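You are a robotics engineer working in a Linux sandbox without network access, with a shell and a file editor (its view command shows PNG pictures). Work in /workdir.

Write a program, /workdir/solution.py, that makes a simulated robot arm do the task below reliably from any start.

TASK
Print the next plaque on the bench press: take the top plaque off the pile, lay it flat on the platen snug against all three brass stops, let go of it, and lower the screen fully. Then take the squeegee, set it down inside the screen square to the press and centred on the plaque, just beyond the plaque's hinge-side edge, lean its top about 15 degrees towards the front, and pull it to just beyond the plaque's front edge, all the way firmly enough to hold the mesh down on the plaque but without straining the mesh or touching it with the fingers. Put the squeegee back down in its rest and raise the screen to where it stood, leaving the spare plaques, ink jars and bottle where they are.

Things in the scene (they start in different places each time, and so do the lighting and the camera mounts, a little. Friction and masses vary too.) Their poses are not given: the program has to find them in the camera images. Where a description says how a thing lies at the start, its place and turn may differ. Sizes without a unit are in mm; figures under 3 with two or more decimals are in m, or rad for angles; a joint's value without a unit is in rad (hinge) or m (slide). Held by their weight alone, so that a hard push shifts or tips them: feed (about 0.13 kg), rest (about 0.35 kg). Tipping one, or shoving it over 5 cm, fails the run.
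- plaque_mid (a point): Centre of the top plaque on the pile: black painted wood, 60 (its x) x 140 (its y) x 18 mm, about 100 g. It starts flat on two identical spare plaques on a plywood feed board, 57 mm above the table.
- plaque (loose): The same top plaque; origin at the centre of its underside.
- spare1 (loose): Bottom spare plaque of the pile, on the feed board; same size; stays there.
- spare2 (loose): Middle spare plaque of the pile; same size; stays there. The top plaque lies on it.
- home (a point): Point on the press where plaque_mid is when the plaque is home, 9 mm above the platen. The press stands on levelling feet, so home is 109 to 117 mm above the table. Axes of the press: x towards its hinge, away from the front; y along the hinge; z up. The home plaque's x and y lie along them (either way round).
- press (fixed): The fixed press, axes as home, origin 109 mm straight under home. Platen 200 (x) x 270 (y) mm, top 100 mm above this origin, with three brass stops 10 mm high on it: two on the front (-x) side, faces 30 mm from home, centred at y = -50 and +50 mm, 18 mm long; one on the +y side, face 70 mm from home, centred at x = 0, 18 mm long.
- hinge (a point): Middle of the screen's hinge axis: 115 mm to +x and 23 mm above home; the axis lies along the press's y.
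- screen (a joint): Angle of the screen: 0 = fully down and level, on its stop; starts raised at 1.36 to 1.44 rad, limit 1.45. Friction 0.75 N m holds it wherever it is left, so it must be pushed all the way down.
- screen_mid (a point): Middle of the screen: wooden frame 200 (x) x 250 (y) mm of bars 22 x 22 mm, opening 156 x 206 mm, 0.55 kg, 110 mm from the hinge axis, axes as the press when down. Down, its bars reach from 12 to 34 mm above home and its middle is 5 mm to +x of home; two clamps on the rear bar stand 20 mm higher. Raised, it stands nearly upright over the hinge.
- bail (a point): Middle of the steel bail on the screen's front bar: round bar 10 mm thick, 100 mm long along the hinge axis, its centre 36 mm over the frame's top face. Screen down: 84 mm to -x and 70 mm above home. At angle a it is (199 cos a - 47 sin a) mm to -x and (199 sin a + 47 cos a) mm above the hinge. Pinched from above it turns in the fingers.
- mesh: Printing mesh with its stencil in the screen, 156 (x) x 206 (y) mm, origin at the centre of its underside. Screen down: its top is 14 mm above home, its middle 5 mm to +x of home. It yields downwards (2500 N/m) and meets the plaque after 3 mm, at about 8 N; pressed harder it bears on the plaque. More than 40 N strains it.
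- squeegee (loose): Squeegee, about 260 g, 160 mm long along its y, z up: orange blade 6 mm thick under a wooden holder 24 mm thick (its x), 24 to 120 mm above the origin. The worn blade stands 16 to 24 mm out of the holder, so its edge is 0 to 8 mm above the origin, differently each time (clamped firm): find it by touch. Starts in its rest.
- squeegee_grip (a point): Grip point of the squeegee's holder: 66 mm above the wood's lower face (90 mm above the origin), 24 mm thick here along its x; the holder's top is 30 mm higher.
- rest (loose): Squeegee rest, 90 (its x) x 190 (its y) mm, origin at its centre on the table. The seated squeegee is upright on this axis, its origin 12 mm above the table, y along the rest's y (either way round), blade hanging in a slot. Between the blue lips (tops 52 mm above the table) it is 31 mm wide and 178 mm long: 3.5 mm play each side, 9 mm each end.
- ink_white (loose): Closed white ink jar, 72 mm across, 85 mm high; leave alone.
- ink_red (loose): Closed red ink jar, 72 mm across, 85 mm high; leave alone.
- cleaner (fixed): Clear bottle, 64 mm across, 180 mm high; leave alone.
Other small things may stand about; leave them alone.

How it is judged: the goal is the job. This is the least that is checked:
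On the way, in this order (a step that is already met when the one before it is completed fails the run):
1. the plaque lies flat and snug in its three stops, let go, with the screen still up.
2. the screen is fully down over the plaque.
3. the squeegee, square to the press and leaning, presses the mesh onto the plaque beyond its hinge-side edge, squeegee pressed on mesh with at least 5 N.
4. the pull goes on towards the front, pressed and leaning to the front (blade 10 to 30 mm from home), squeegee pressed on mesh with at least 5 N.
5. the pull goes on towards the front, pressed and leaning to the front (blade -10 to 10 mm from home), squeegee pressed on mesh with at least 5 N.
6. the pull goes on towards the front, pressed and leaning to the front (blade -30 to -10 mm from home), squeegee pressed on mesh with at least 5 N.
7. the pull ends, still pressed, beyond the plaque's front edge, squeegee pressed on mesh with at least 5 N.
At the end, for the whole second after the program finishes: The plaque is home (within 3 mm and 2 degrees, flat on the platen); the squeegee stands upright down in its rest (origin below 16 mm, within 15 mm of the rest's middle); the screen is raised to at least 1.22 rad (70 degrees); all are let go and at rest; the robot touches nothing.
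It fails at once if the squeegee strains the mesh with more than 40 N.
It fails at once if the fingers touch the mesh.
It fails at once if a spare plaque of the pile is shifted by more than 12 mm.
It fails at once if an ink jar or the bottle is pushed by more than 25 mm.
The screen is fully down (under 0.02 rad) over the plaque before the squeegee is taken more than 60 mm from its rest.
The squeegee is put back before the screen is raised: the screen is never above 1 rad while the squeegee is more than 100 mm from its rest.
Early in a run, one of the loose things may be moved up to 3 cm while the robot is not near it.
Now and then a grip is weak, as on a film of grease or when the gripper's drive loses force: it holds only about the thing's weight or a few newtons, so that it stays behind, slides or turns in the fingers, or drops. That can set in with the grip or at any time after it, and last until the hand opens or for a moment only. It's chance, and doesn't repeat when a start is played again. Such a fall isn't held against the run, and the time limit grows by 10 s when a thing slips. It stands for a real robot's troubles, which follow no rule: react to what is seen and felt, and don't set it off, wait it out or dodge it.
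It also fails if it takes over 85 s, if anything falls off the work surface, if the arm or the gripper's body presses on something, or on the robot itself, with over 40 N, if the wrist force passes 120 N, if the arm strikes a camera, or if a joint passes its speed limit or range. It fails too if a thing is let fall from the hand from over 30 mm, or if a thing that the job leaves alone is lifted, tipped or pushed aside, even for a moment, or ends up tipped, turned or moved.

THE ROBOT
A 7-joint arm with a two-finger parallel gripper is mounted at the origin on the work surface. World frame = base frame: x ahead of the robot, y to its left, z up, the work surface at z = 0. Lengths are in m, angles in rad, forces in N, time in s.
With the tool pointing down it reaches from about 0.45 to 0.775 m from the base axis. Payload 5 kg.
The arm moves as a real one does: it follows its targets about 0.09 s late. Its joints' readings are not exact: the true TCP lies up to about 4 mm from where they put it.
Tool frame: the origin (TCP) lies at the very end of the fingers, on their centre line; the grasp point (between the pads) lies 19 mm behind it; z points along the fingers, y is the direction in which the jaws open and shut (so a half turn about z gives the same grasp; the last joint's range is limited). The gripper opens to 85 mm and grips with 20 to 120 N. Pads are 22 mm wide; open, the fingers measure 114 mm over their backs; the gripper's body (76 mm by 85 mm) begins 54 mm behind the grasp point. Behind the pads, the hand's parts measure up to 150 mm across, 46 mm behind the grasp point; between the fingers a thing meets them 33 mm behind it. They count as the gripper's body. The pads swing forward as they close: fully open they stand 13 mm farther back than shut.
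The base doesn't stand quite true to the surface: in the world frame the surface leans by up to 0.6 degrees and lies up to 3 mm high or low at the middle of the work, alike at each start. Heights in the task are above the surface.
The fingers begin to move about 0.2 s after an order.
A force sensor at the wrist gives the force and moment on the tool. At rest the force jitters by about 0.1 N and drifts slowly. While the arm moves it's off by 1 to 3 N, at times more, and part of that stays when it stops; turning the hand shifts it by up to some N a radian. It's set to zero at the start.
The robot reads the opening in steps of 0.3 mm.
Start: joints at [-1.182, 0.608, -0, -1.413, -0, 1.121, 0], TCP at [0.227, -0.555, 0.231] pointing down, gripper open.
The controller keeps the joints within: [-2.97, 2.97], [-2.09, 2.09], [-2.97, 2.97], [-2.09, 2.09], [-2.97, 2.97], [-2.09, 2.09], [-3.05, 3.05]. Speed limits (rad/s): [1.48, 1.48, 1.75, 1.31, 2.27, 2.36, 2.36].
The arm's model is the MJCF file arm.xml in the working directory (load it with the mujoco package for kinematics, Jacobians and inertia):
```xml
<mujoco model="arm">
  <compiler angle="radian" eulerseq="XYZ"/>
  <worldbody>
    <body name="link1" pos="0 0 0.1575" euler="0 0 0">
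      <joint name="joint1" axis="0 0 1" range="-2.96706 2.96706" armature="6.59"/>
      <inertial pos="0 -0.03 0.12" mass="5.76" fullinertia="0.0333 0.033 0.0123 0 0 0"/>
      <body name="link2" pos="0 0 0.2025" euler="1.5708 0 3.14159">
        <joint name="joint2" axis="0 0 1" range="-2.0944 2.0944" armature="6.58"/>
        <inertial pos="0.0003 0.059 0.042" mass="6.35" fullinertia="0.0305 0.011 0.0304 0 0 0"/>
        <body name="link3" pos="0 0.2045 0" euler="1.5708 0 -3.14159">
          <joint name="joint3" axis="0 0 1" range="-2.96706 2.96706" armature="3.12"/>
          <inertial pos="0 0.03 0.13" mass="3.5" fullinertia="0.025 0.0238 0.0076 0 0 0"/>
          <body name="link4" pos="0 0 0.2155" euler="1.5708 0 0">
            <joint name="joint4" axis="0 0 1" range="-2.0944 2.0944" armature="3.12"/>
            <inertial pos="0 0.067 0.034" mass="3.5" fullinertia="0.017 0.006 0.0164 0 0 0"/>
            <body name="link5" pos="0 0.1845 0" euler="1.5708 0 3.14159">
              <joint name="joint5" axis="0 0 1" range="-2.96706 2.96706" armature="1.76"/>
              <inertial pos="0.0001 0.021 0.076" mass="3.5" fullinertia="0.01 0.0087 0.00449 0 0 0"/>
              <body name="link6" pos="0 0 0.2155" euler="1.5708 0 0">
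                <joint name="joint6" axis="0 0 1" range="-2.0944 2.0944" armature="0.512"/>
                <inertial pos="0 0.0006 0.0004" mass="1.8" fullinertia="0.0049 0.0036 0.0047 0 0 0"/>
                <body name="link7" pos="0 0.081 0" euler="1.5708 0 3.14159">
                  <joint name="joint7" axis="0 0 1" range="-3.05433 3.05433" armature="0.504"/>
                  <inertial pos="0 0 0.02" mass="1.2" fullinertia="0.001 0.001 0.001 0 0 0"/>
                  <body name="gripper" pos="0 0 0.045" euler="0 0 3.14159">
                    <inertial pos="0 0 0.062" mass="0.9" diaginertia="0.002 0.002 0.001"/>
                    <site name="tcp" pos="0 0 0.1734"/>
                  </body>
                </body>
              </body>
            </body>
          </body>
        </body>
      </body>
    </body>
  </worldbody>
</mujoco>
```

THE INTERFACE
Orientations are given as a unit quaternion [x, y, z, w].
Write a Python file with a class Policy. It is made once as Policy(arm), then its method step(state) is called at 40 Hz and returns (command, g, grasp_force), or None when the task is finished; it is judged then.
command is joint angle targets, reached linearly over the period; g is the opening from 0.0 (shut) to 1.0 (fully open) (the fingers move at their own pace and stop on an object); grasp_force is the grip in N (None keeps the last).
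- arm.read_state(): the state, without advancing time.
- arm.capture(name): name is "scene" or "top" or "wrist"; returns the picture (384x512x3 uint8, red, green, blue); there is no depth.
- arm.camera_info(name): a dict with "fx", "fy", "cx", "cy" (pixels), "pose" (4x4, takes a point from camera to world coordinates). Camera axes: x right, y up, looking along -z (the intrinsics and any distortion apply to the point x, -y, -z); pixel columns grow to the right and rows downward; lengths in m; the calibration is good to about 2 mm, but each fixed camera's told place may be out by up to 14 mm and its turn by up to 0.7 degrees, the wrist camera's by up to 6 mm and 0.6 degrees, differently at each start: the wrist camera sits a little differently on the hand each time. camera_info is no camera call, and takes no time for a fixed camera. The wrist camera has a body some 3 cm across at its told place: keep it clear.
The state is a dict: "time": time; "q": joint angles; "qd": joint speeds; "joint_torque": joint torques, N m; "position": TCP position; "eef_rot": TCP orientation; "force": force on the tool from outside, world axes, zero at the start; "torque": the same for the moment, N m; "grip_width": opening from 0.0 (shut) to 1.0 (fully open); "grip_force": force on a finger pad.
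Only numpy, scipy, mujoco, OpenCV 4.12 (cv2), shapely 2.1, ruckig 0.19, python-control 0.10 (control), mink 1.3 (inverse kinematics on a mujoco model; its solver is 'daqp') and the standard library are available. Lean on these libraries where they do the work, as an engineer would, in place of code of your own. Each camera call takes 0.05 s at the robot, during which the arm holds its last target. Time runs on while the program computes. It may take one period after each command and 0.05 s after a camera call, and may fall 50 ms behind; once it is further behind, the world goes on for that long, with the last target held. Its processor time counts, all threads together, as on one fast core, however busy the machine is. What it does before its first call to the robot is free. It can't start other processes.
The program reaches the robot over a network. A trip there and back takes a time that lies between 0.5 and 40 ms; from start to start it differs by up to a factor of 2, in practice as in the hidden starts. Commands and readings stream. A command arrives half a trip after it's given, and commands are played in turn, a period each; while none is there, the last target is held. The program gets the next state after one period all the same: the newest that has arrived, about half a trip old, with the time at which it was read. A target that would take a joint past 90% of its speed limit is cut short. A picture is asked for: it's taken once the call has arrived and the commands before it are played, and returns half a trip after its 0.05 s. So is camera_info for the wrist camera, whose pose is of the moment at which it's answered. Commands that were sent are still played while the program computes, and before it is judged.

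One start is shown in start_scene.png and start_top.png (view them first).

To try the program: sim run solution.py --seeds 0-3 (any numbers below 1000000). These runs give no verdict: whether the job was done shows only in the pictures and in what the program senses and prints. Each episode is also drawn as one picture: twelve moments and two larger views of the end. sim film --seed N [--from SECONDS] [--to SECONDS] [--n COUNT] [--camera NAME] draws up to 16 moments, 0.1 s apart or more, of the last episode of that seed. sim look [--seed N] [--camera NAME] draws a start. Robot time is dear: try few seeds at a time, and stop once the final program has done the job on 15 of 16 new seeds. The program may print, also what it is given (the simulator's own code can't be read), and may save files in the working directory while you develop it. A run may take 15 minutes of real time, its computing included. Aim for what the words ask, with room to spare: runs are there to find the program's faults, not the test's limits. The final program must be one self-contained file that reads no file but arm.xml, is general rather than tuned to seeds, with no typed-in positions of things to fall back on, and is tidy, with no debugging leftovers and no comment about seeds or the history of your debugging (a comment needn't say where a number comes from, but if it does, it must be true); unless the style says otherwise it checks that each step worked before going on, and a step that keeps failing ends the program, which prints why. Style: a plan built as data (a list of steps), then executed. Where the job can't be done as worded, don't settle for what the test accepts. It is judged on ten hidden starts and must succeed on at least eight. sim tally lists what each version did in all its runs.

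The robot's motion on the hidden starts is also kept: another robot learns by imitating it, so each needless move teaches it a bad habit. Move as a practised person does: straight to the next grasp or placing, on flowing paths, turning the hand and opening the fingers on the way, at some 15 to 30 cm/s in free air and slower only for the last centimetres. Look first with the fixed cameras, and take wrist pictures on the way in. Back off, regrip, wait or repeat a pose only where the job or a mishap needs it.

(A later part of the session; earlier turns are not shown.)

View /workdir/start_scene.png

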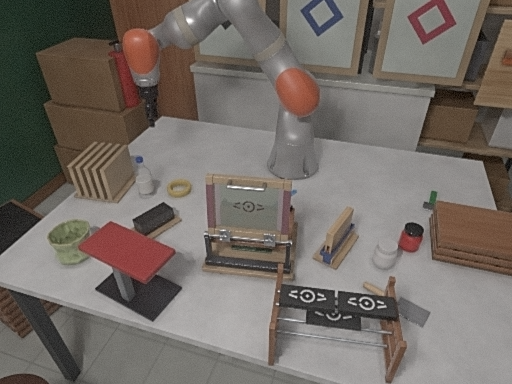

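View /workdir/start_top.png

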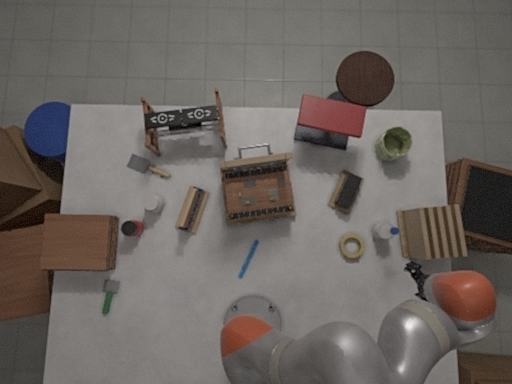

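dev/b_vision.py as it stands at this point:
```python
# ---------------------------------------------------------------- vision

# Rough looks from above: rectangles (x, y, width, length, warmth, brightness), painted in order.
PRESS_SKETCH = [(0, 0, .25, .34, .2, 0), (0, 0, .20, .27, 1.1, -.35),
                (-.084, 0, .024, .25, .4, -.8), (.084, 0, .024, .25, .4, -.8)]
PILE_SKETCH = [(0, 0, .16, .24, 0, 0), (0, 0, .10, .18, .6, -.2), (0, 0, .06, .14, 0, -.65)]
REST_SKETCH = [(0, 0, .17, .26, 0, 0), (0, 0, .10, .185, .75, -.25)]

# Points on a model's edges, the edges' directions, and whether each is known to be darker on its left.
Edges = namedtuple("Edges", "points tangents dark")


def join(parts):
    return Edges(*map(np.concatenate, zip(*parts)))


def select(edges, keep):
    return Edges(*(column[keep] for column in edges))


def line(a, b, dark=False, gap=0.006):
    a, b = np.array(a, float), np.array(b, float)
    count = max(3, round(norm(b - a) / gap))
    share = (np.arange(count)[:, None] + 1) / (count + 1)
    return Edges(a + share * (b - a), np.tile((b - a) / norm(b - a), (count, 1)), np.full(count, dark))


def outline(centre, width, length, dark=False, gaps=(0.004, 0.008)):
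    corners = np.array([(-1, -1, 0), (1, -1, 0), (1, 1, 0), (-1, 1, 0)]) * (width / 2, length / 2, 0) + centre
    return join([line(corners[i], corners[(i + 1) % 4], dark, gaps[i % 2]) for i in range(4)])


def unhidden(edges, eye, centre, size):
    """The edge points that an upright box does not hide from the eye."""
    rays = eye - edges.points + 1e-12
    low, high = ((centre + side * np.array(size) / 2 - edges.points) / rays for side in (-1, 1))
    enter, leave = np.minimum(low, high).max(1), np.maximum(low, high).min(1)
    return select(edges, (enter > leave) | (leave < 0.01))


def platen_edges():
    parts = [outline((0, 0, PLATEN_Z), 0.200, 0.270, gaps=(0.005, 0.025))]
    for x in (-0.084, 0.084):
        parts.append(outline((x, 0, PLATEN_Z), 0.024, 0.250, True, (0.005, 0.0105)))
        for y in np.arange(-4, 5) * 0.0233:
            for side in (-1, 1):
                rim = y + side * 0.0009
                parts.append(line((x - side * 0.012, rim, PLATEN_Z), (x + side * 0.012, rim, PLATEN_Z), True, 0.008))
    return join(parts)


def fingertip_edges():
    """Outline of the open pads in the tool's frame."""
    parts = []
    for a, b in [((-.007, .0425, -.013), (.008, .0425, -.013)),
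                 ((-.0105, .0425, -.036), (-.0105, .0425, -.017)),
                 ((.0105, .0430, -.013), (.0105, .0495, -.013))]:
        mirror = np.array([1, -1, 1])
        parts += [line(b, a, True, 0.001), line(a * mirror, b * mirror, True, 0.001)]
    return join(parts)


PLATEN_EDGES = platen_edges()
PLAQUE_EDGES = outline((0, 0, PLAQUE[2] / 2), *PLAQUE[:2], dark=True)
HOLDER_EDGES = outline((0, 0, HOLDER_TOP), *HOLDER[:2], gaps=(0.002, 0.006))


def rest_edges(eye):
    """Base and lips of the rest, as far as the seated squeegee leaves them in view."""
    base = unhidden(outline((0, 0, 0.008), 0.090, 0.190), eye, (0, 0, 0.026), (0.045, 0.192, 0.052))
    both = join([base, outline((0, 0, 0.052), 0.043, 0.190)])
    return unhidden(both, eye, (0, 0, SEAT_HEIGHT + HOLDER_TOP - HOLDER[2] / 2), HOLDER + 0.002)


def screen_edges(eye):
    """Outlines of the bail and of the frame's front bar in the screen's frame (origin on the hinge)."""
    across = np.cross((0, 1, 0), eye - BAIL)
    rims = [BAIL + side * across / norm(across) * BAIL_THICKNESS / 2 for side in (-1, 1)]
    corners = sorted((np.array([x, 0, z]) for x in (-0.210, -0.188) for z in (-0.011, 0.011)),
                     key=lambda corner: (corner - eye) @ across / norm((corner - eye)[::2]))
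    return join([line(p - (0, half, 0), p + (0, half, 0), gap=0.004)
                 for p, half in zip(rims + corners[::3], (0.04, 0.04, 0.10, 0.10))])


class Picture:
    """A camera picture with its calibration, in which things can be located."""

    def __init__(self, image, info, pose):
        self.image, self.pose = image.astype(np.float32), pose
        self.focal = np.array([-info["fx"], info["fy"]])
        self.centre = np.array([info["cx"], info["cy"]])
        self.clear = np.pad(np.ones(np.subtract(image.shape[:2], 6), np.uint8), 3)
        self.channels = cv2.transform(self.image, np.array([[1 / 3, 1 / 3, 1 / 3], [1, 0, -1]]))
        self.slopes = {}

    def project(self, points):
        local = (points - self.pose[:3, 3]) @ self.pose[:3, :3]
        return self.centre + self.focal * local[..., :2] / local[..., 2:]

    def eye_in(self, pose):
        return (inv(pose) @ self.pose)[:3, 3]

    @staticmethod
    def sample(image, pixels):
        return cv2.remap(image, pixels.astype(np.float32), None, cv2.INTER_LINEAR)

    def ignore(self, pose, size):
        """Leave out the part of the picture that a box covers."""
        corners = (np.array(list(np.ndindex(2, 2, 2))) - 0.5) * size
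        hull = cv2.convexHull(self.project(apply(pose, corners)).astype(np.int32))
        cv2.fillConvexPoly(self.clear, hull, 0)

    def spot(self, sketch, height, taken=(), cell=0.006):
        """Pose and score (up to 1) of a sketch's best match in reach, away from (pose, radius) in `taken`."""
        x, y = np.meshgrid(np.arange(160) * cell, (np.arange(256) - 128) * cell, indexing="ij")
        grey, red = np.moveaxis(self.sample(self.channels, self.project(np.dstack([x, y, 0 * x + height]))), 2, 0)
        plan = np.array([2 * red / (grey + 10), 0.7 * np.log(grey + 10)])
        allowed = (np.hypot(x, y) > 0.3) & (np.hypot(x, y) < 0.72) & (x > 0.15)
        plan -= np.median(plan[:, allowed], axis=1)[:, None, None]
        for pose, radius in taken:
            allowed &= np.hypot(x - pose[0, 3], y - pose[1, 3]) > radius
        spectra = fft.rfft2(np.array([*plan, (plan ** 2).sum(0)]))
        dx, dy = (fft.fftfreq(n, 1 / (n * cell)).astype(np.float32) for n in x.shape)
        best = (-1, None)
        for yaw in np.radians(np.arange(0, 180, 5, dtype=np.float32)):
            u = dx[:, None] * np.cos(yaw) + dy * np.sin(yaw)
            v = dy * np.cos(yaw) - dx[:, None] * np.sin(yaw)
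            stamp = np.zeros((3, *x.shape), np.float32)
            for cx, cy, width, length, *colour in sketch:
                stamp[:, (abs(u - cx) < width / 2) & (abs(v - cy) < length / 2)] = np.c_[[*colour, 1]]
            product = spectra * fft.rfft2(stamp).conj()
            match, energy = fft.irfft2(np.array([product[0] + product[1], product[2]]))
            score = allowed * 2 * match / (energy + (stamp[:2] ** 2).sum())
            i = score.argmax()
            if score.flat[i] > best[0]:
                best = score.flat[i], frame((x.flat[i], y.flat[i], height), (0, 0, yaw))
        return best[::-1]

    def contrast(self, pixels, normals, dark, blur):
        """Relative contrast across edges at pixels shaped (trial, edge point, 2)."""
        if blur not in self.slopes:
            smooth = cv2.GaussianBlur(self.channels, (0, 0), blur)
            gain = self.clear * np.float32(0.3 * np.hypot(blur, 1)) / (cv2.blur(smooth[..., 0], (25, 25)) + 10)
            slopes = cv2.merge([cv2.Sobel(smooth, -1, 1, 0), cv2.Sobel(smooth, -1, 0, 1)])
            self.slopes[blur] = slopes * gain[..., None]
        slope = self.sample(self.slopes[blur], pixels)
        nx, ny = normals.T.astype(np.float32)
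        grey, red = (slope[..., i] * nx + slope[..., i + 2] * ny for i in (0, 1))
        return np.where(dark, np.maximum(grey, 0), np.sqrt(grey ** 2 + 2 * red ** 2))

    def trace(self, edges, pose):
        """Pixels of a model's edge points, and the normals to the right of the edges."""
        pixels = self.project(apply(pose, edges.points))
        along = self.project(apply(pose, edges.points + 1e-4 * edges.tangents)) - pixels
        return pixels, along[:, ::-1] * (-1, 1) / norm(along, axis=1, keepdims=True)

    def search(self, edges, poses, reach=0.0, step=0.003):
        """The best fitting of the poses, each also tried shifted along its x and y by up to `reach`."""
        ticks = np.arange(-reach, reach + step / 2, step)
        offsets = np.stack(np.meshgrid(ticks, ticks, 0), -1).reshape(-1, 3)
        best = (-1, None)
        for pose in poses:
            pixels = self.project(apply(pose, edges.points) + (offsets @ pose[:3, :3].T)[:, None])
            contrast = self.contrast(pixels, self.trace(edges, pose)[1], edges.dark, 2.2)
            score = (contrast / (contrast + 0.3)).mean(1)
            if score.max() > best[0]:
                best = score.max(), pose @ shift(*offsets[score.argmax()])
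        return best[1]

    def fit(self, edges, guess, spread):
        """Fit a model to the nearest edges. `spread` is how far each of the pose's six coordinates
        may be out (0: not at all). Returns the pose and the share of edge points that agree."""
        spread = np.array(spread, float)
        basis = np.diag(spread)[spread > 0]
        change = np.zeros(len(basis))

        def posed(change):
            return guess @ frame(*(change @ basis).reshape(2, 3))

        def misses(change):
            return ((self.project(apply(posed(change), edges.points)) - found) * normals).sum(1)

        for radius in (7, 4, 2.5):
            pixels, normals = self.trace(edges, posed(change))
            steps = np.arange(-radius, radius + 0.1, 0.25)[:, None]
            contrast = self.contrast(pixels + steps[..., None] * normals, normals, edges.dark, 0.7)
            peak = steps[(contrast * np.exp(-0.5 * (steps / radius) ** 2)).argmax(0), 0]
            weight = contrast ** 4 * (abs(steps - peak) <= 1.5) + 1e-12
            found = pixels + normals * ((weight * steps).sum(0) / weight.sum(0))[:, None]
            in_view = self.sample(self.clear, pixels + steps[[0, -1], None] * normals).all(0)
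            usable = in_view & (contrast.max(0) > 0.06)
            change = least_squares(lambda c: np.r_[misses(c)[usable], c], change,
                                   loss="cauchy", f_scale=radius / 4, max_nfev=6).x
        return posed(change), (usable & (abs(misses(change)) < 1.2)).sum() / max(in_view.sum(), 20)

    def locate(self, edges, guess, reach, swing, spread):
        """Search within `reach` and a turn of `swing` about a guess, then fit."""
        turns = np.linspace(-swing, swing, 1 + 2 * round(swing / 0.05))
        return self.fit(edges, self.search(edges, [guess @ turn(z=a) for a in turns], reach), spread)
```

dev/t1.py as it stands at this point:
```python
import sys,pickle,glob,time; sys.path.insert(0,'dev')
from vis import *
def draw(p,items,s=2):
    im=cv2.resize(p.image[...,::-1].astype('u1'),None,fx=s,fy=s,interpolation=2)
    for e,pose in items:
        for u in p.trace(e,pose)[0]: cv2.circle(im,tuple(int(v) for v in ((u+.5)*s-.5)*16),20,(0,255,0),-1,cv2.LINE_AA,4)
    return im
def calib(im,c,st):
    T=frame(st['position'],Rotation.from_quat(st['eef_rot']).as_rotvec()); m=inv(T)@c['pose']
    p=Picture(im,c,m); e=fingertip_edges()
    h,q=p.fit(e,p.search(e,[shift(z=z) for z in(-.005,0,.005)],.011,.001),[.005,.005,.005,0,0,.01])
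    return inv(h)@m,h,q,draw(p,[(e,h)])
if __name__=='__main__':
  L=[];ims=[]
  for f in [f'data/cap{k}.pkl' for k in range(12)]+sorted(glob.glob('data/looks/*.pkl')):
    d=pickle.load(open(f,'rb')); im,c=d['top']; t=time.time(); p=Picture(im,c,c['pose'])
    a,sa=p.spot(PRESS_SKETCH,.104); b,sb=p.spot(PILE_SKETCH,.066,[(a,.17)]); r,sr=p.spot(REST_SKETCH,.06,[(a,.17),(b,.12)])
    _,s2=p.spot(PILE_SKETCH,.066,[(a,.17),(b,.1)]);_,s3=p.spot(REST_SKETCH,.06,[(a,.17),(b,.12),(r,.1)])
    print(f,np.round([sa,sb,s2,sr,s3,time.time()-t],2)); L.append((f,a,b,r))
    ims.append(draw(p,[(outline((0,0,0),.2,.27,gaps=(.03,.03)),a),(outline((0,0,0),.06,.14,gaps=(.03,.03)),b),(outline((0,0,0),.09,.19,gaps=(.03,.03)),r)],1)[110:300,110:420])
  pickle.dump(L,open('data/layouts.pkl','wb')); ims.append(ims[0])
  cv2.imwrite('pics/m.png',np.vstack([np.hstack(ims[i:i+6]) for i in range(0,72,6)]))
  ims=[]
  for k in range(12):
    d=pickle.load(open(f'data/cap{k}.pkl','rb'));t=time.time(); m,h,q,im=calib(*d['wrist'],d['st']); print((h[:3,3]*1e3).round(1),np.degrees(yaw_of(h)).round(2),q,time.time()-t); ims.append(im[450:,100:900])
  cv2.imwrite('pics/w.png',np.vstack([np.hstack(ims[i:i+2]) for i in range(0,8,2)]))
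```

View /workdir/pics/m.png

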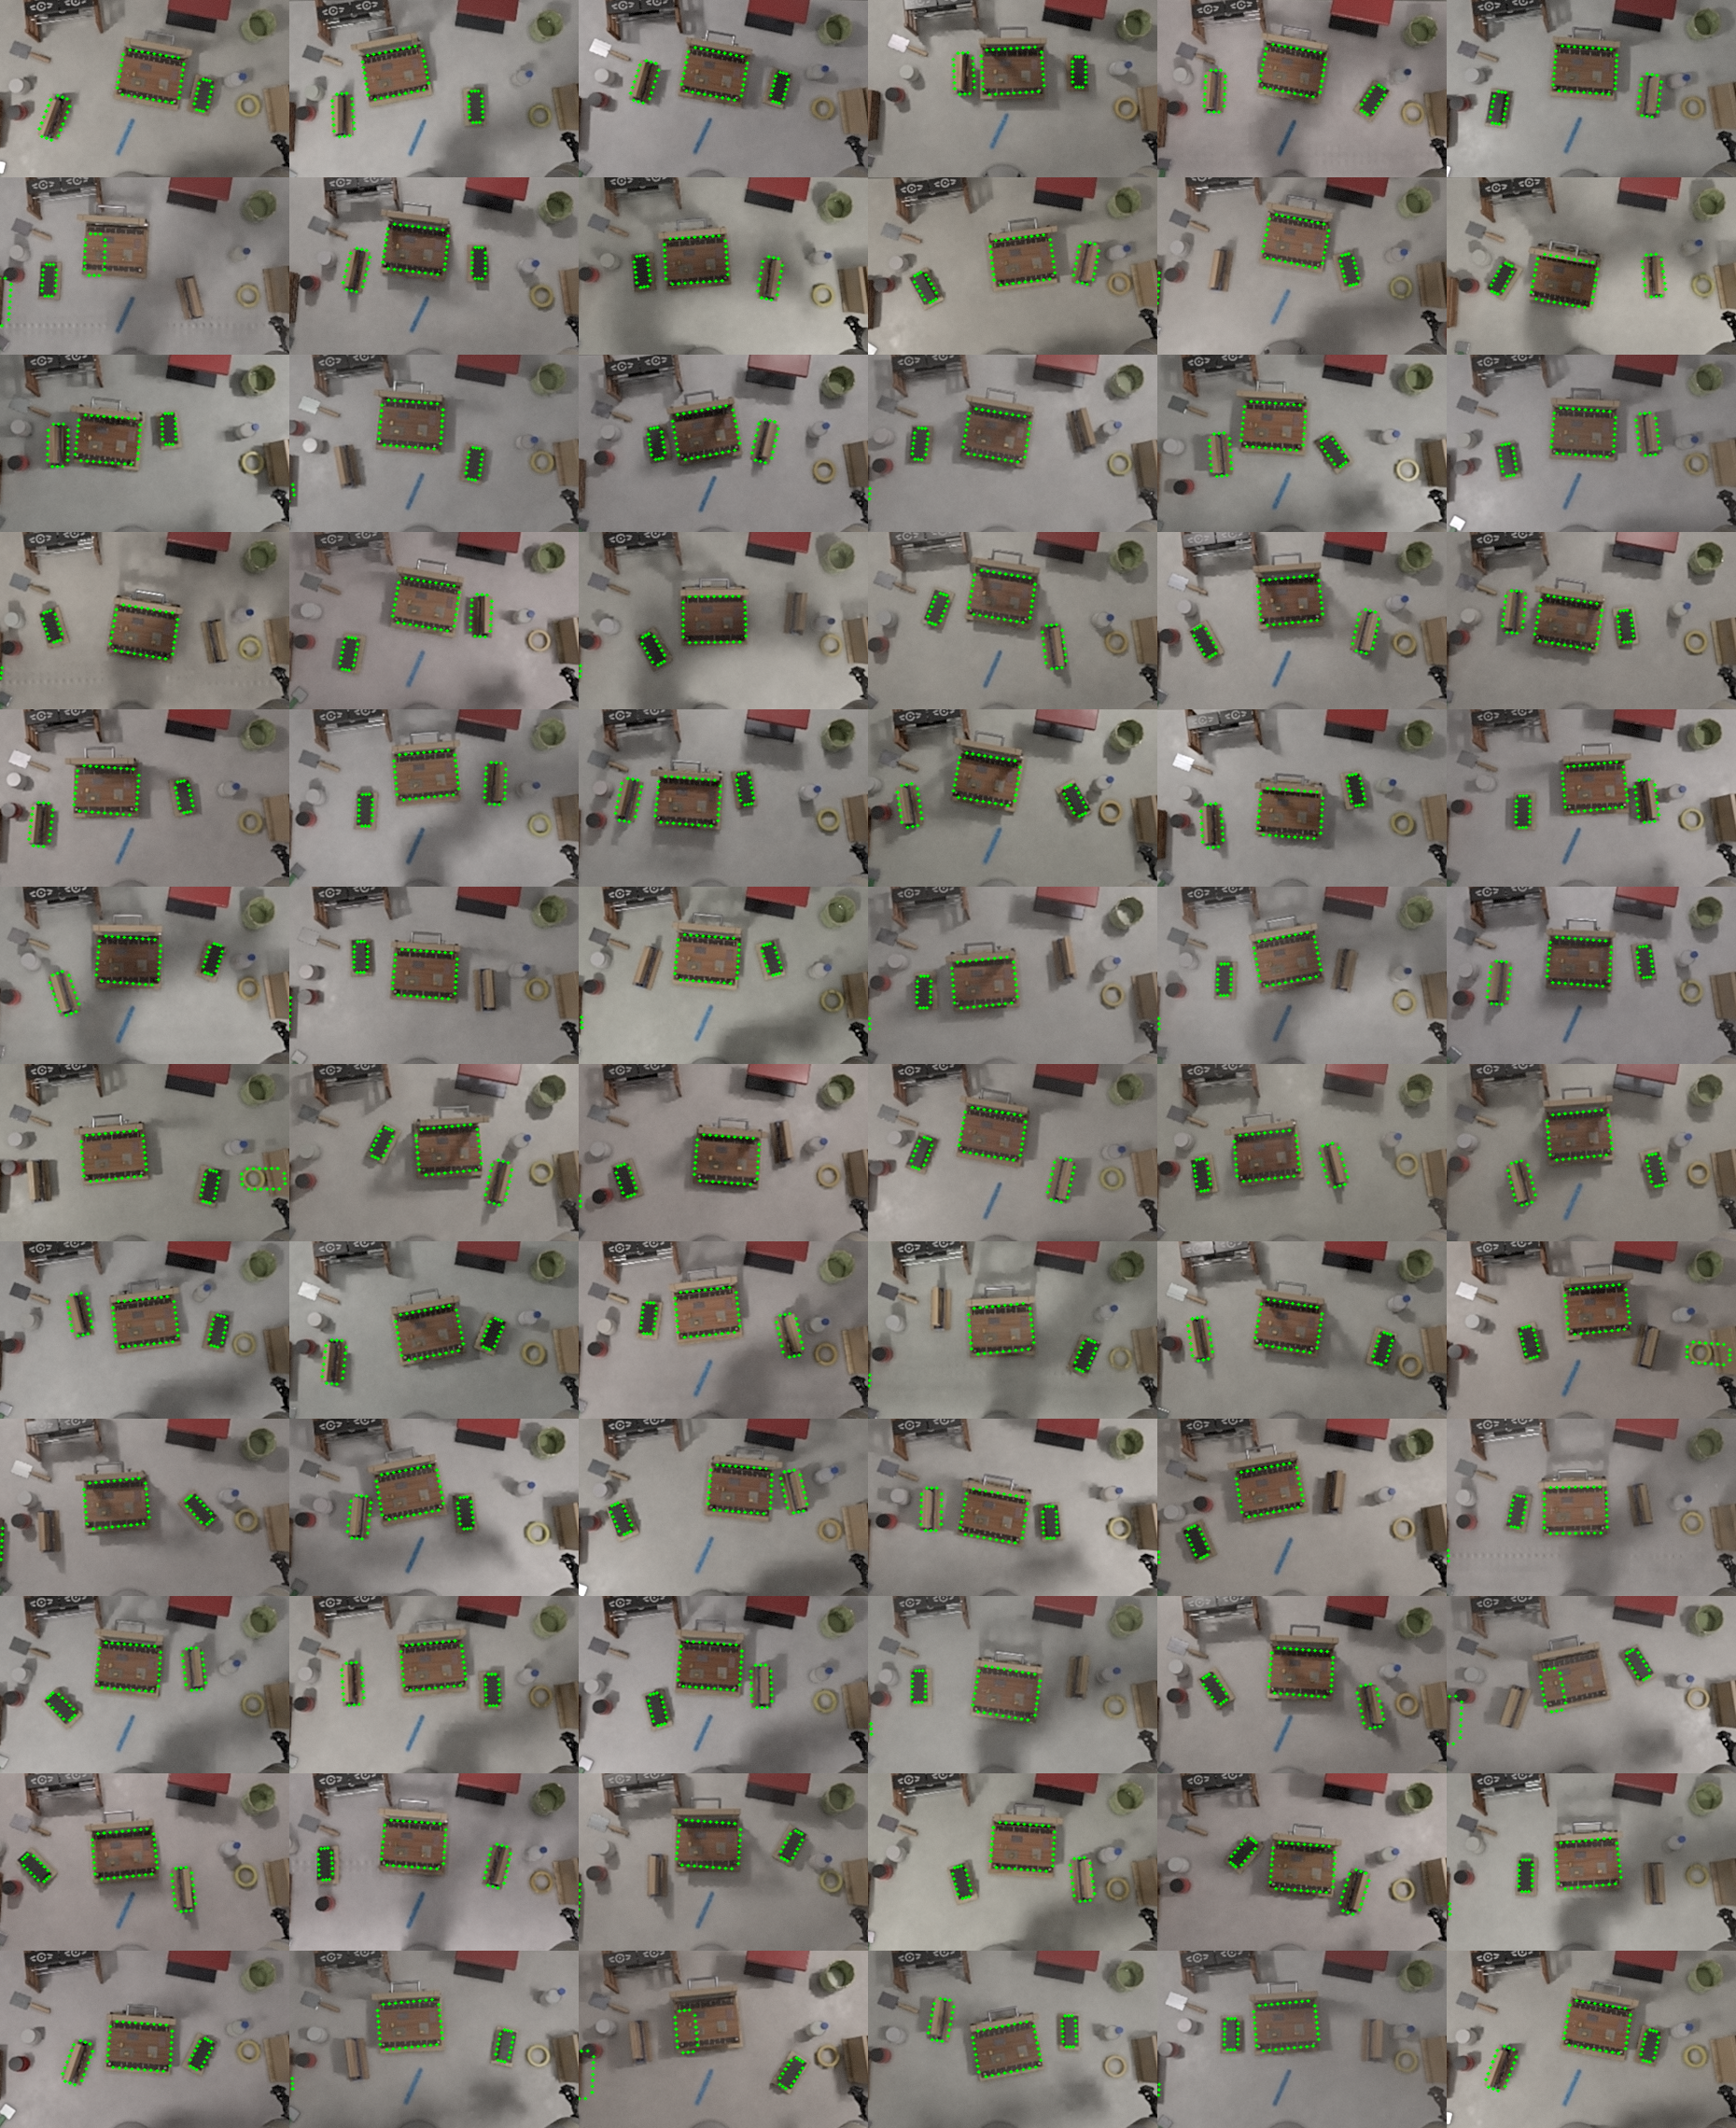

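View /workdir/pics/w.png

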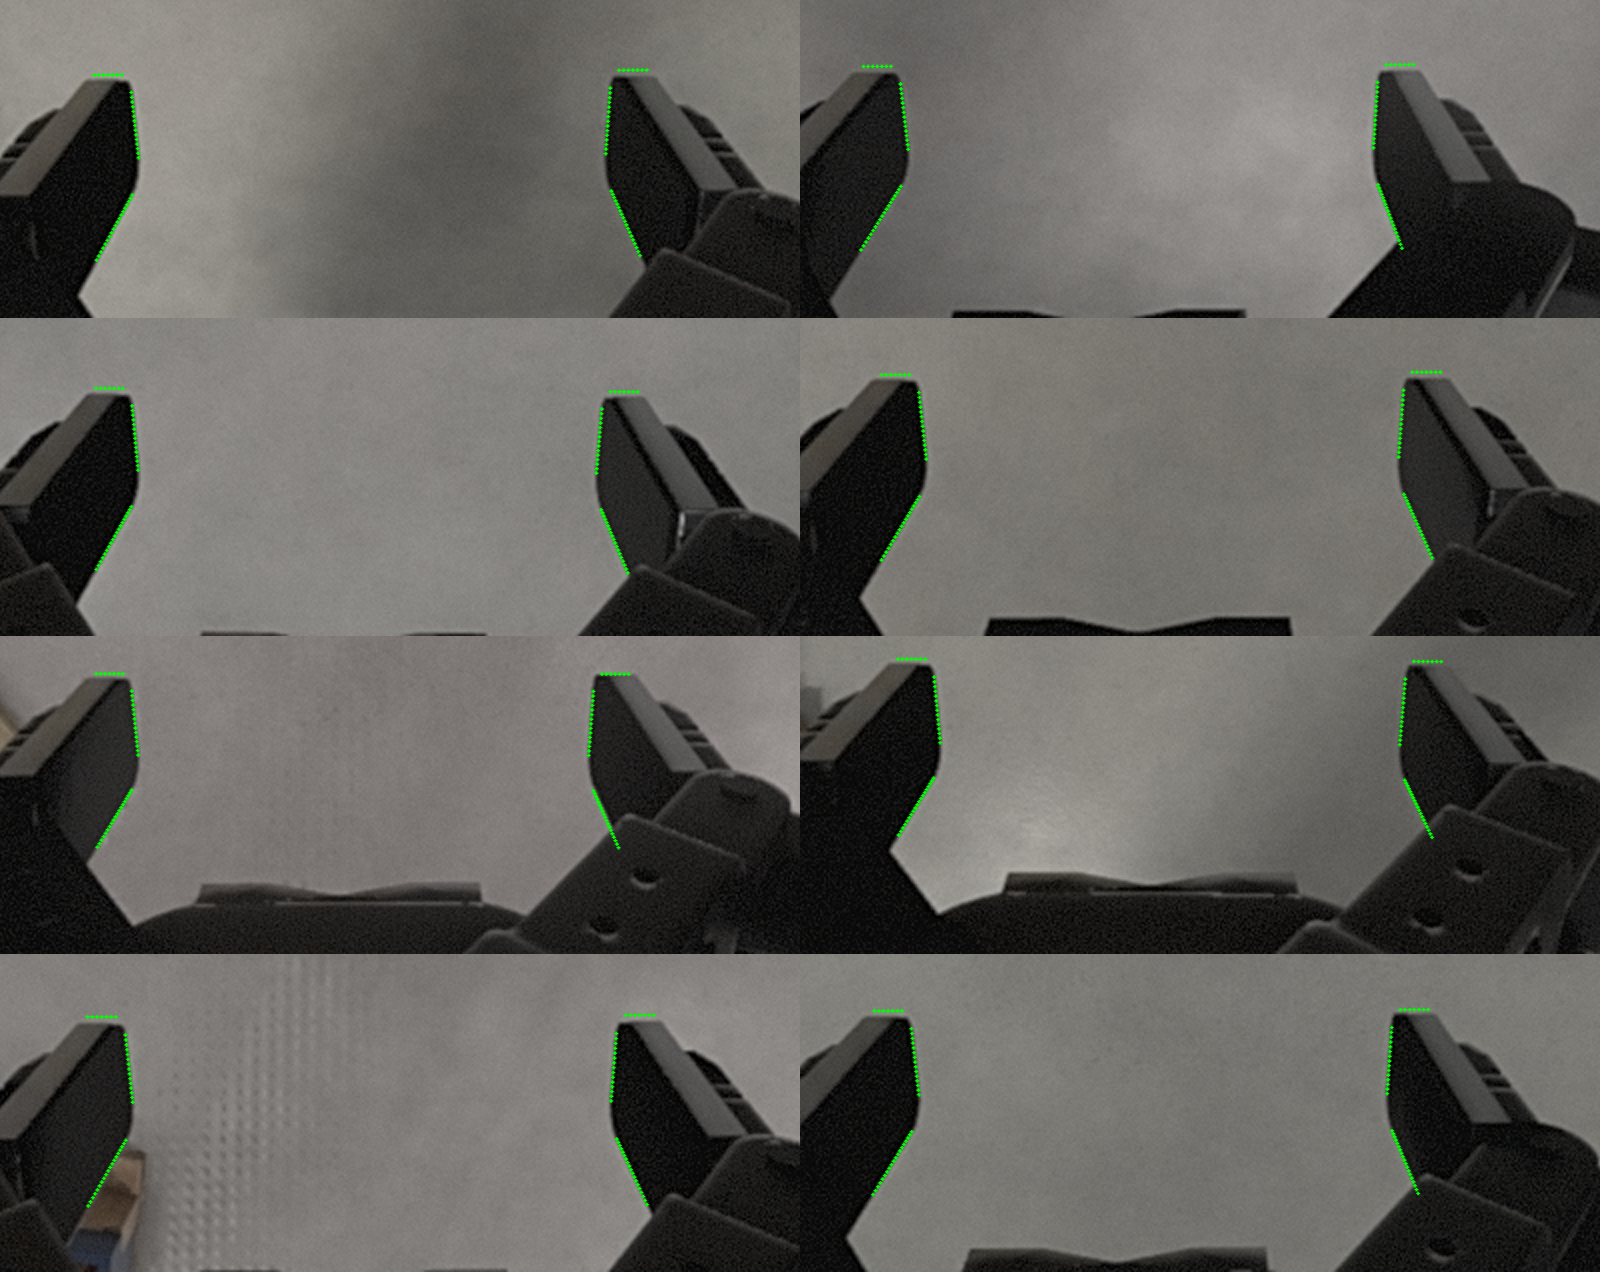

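```bash
cd /workdir; python - <<'E'
s=open('dev/b_vision.py').read()
s=s.replace("""            product = spectra * fft.rfft2(stamp).conj()
            match, energy = fft.irfft2(np.array([product[0] + product[1], product[2]]))
            score = allowed * 2 * match / (energy + (stamp[:2] ** 2).sum())
""","""            area = stamp[2].sum()
            stamp[:2] -= stamp[2] * stamp[:2].sum((1, 2), keepdims=True) / area
            kernels = fft.rfft2(stamp).conj()
            match, warmth, light, squares = fft.irfft2([(spectra * kernels)[:2].sum(0), *(spectra * kernels[2])])
            score = allowed * 2 * match / (squares - (warmth ** 2 + light ** 2) / area + (stamp[:2] ** 2).sum())
""").replace("((.0105, .0430, -.013), (.0105, .0495, -.013))","((.0094, .0430, -.013), (.0094, .0495, -.013))").replace("-.036), (-.0105","-.033), (-.0105").replace("< 0.72","< 0.70")
s=s.replace("0.7 * np.log(grey","0.5 * np.log(grey").replace("1.1, -.35","1.1, -.25").replace(".4, -.8",".4, -.55").replace(".6, -.2), (0, 0, .06, .14, 0, -.65",".6, -.15), (0, 0, .06, .14, 0, -.5").replace(".75, -.25",".75, -.2")
open('dev/b_vision.py','w').write(s)
E
cat dev/a_head.py dev/b_vision.py > dev/vis.py; sed -i 's/print(f,np.round(\[sa,sb/print(f,np.round([sa,p.spot(PRESS_SKETCH,.104,[(a,.2)])[1],sb/' dev/t1.py; python dev/t1.py
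```

View /workdir/pics/m.png

```text
data/cap0.pkl [0.68 0.51 0.68 0.45 0.72 0.55 0.44]
data/cap1.pkl [0.7  0.43 0.7  0.51 0.77 0.44 0.39]
data/cap2.pkl [0.65 0.54 0.71 0.46 0.79 0.56 0.34]
data/cap3.pkl [0.6  0.54 0.69 0.33 0.66 0.54 0.32]
data/cap4.pkl [0.68 0.51 0.72 0.48 0.72 0.53 0.37]
data/cap5.pkl [0.64 0.44 0.62 0.38 0.68 0.48 0.34]
data/cap6.pkl [0.66 0.52 0.67 0.43 0.72 0.57 0.35]
data/cap7.pkl [0.65 0.51 0.74 0.47 0.74 0.52 0.31]
data/cap8.pkl [0.63 0.49 0.72 0.44 0.76 0.52 0.33]
data/cap9.pkl [0.64 0.44 0.6  0.36 0.71 0.48 0.36]
data/cap10.pkl [0.65 0.45 0.61 0.46 0.68 0.45 0.36]
data/cap11.pkl [0.71 0.53 0.64 0.45 0.77 0.55 0.37]
data/looks/12.pkl [0.67 0.49 0.69 0.39 0.67 0.48 0.35]
data/looks/13.pkl [0.59 0.46 0.7  0.48 0.67 0.49 0.34]
data/looks/14.pkl [0.63 0.52 0.62 0.41 0.7  0.54 0.38]
data/looks/15.pkl [0.63 0.44 0.63 0.5  0.65 0.43 0.4 ]
data/looks/16.pkl [0.7  0.48 0.71 0.39 0.72 0.49 0.43]
data/looks/17.pkl [0.62 0.43 0.6  0.41 0.74 0.39 0.35]
data/looks/18.pkl [0.65 0.48 0.69 0.49 0.66 0.5  0.35]
data/looks/19.pkl [0.62 0.47 0.63 0.44 0.71 0.46 0.34]
data/looks/20.pkl [0.67 0.47 0.74 0.43 0.54 0.47 0.32]
data/looks/21.pkl [0.59 0.36 0.64 0.42 0.67 0.43 0.27]
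data/looks/22.pkl [0.68 0.47 0.7  0.35 0.65 0.47 0.3 ]
data/looks/23.pkl [0.62 0.5  0.69 0.42 0.66 0.51 0.32]
data/looks/24.pkl [0.6  0.53 0.66 0.5  0.69 0.52 0.33]
data/looks/26.pkl [0.66 0.46 0.72 0.47 0.78 0.5  0.34]
data/looks/27.pkl [0.69 0.48 0.73 0.49 0.69 0.52 0.33]
data/looks/28.pkl [0.67 0.48 0.6  0.4  0.66 0.48 0.37]
data/looks/29.pkl [0.71 0.53 0.68 0.47 0.73 0.61 0.35]
data/looks/30.pkl [0.64 0.46 0.69 0.4  0.66 0.48 0.34]
data/looks/31.pkl [0.67 0.44 0.7  0.43 0.71 0.45 0.36]
data/looks/32.pkl [0.68 0.53 0.68 0.41 0.68 0.57 0.27]
data/looks/33.pkl [0.68 0.48 0.68 0.44 0.67 0.53 0.37]
data/looks/34.pkl [0.62 0.43 0.62 0.44 0.65 0.44 0.36]
data/looks/35.pkl [0.61 0.43 0.66 0.45 0.65 0.47 0.34]
data/looks/36.pkl [0.67 0.45 0.64 0.5  0.72 0.45 0.33]
data/looks/37.pkl [0.69 0.46 0.65 0.47 0.62 0.47 0.33]
data/looks/38.pkl [0.64 0.48 0.63 0.46 0.68 0.46 0.32]
data/looks/39.pkl [0.62 0.48 0.67 0.43 0.62 0.43 0.33]
data/looks/40.pkl [0.6  0.39 0.61 0.38 0.7  0.4  0.34]
data/looks/41.pkl [0.65 0.5  0.65 0.42 0.73 0.52 0.42]
data/looks/42.pkl [0.62 0.44 0.61 0.39 0.7  0.45 0.39]
data/looks/43.pkl [0.65 0.46 0.66 0.45 0.75 0.47 0.35]
data/looks/44.pkl [0.63 0.54 0.68 0.48 0.7  0.54 0.33]
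data/looks/45.pkl [0.65 0.44 0.7  0.38 0.75 0.48 0.38]
data/looks/46.pkl [0.61 0.48 0.65 0.43 0.73 0.51 0.38]
data/looks/47.pkl [0.65 0.51 0.62 0.47 0.78 0.5  0.39]
data/looks/48.pkl [0.67 0.49 0.68 0.35 0.59 0.51 0.4 ]
data/looks/49.pkl [0.63 0.5  0.67 0.49 0.66 0.49 0.43]
data/looks/50.pkl [0.64 0.5  0.72 0.37 0.65 0.51 0.45]
data/looks/51.pkl [0.65 0.48 0.62 0.37 0.66 0.51 0.42]
data/looks/52.pkl [0.73 0.49 0.65 0.39 0.74 0.48 0.41]
data/looks/53.pkl [0.62 0.49 0.71 0.43 0.67 0.48 0.37]
data/looks/54.pkl [0.67 0.46 0.63 0.45 0.62 0.5  0.32]
data/looks/55.pkl [0.66 0.46 0.69 0.41 0.69 0.5  0.39]
data/looks/56.pkl [0.65 0.44 0.68 0.46 0.76 0.43 0.36]
data/looks/57.pkl [0.72 0.49 0.69 0.37 0.67 0.54 0.33]
data/looks/58.pkl [0.63 0.41 0.62 0.44 0.7  0.44 0.36]
data/looks/59.pkl [0.68 0.5  0.7  0.43 0.68 0.52 0.38]
data/looks/60.pkl [0.58 0.45 0.65 0.35 0.67 0.47 0.42]
data/looks/61.pkl [0.66 0.48 0.66 0.42 0.7  0.49 0.42]
data/looks/62.pkl [0.68 0.49 0.65 0.47 0.73 0.52 0.41]
data/looks/63.pkl [0.66 0.49 0.63 0.42 0.64 0.49 0.45]
data/looks/64.pkl [0.66 0.44 0.71 0.37 0.69 0.46 0.4 ]
data/looks/65.pkl [0.62 0.49 0.7  0.43 0.67 0.47 0.45]
data/looks/66.pkl [0.68 0.47 0.72 0.5  0.67 0.52 0.38]
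data/looks/67.pkl [0.68 0.49 0.71 0.44 0.74 0.5  0.47]
data/looks/68.pkl [0.61 0.46 0.57 0.36 0.65 0.47 0.49]
data/looks/69.pkl [0.62 0.49 0.63 0.32 0.57 0.48 0.44]
data/looks/70.pkl [0.64 0.45 0.62 0.37 0.68 0.46 0.47]
data/looks/71.pkl [0.54 0.45 0.63 0.35 0.59 0.43 0.43]
[-4.8  2.8 -4.5] -0.45 1.0 0.030628681182861328
[-3.8 -3.  -3.7] -0.24 1.0 0.027740478515625
[-5.9  1.9 -1.9] 0.37 1.0 0.026442527770996094
[-1.2  1.1 -5.1] -0.19 1.0 0.025543689727783203
[-0.5  1.   2.2] -0.39 1.0 0.026457548141479492
[2.6 2.4 0.1] 0.23 1.0 0.025976896286010742
[-1.6  2.9 -7.1] -0.21 1.0 0.02619481086730957
[-1.8 -0.7 -4. ] -0.3 1.0 0.02605414390563965
[-2.9 -0.9 -4. ] 0.43 1.0 0.02689051628112793
[-1.6  3.4 -4.1] 0.02 1.0 0.027059316635131836
[-4.9 -2.7 -0.1] -0.3 1.0 0.024664878845214844
[-6.3  2.7 -0.5] 0.32 1.0 0.024555683135986328
```

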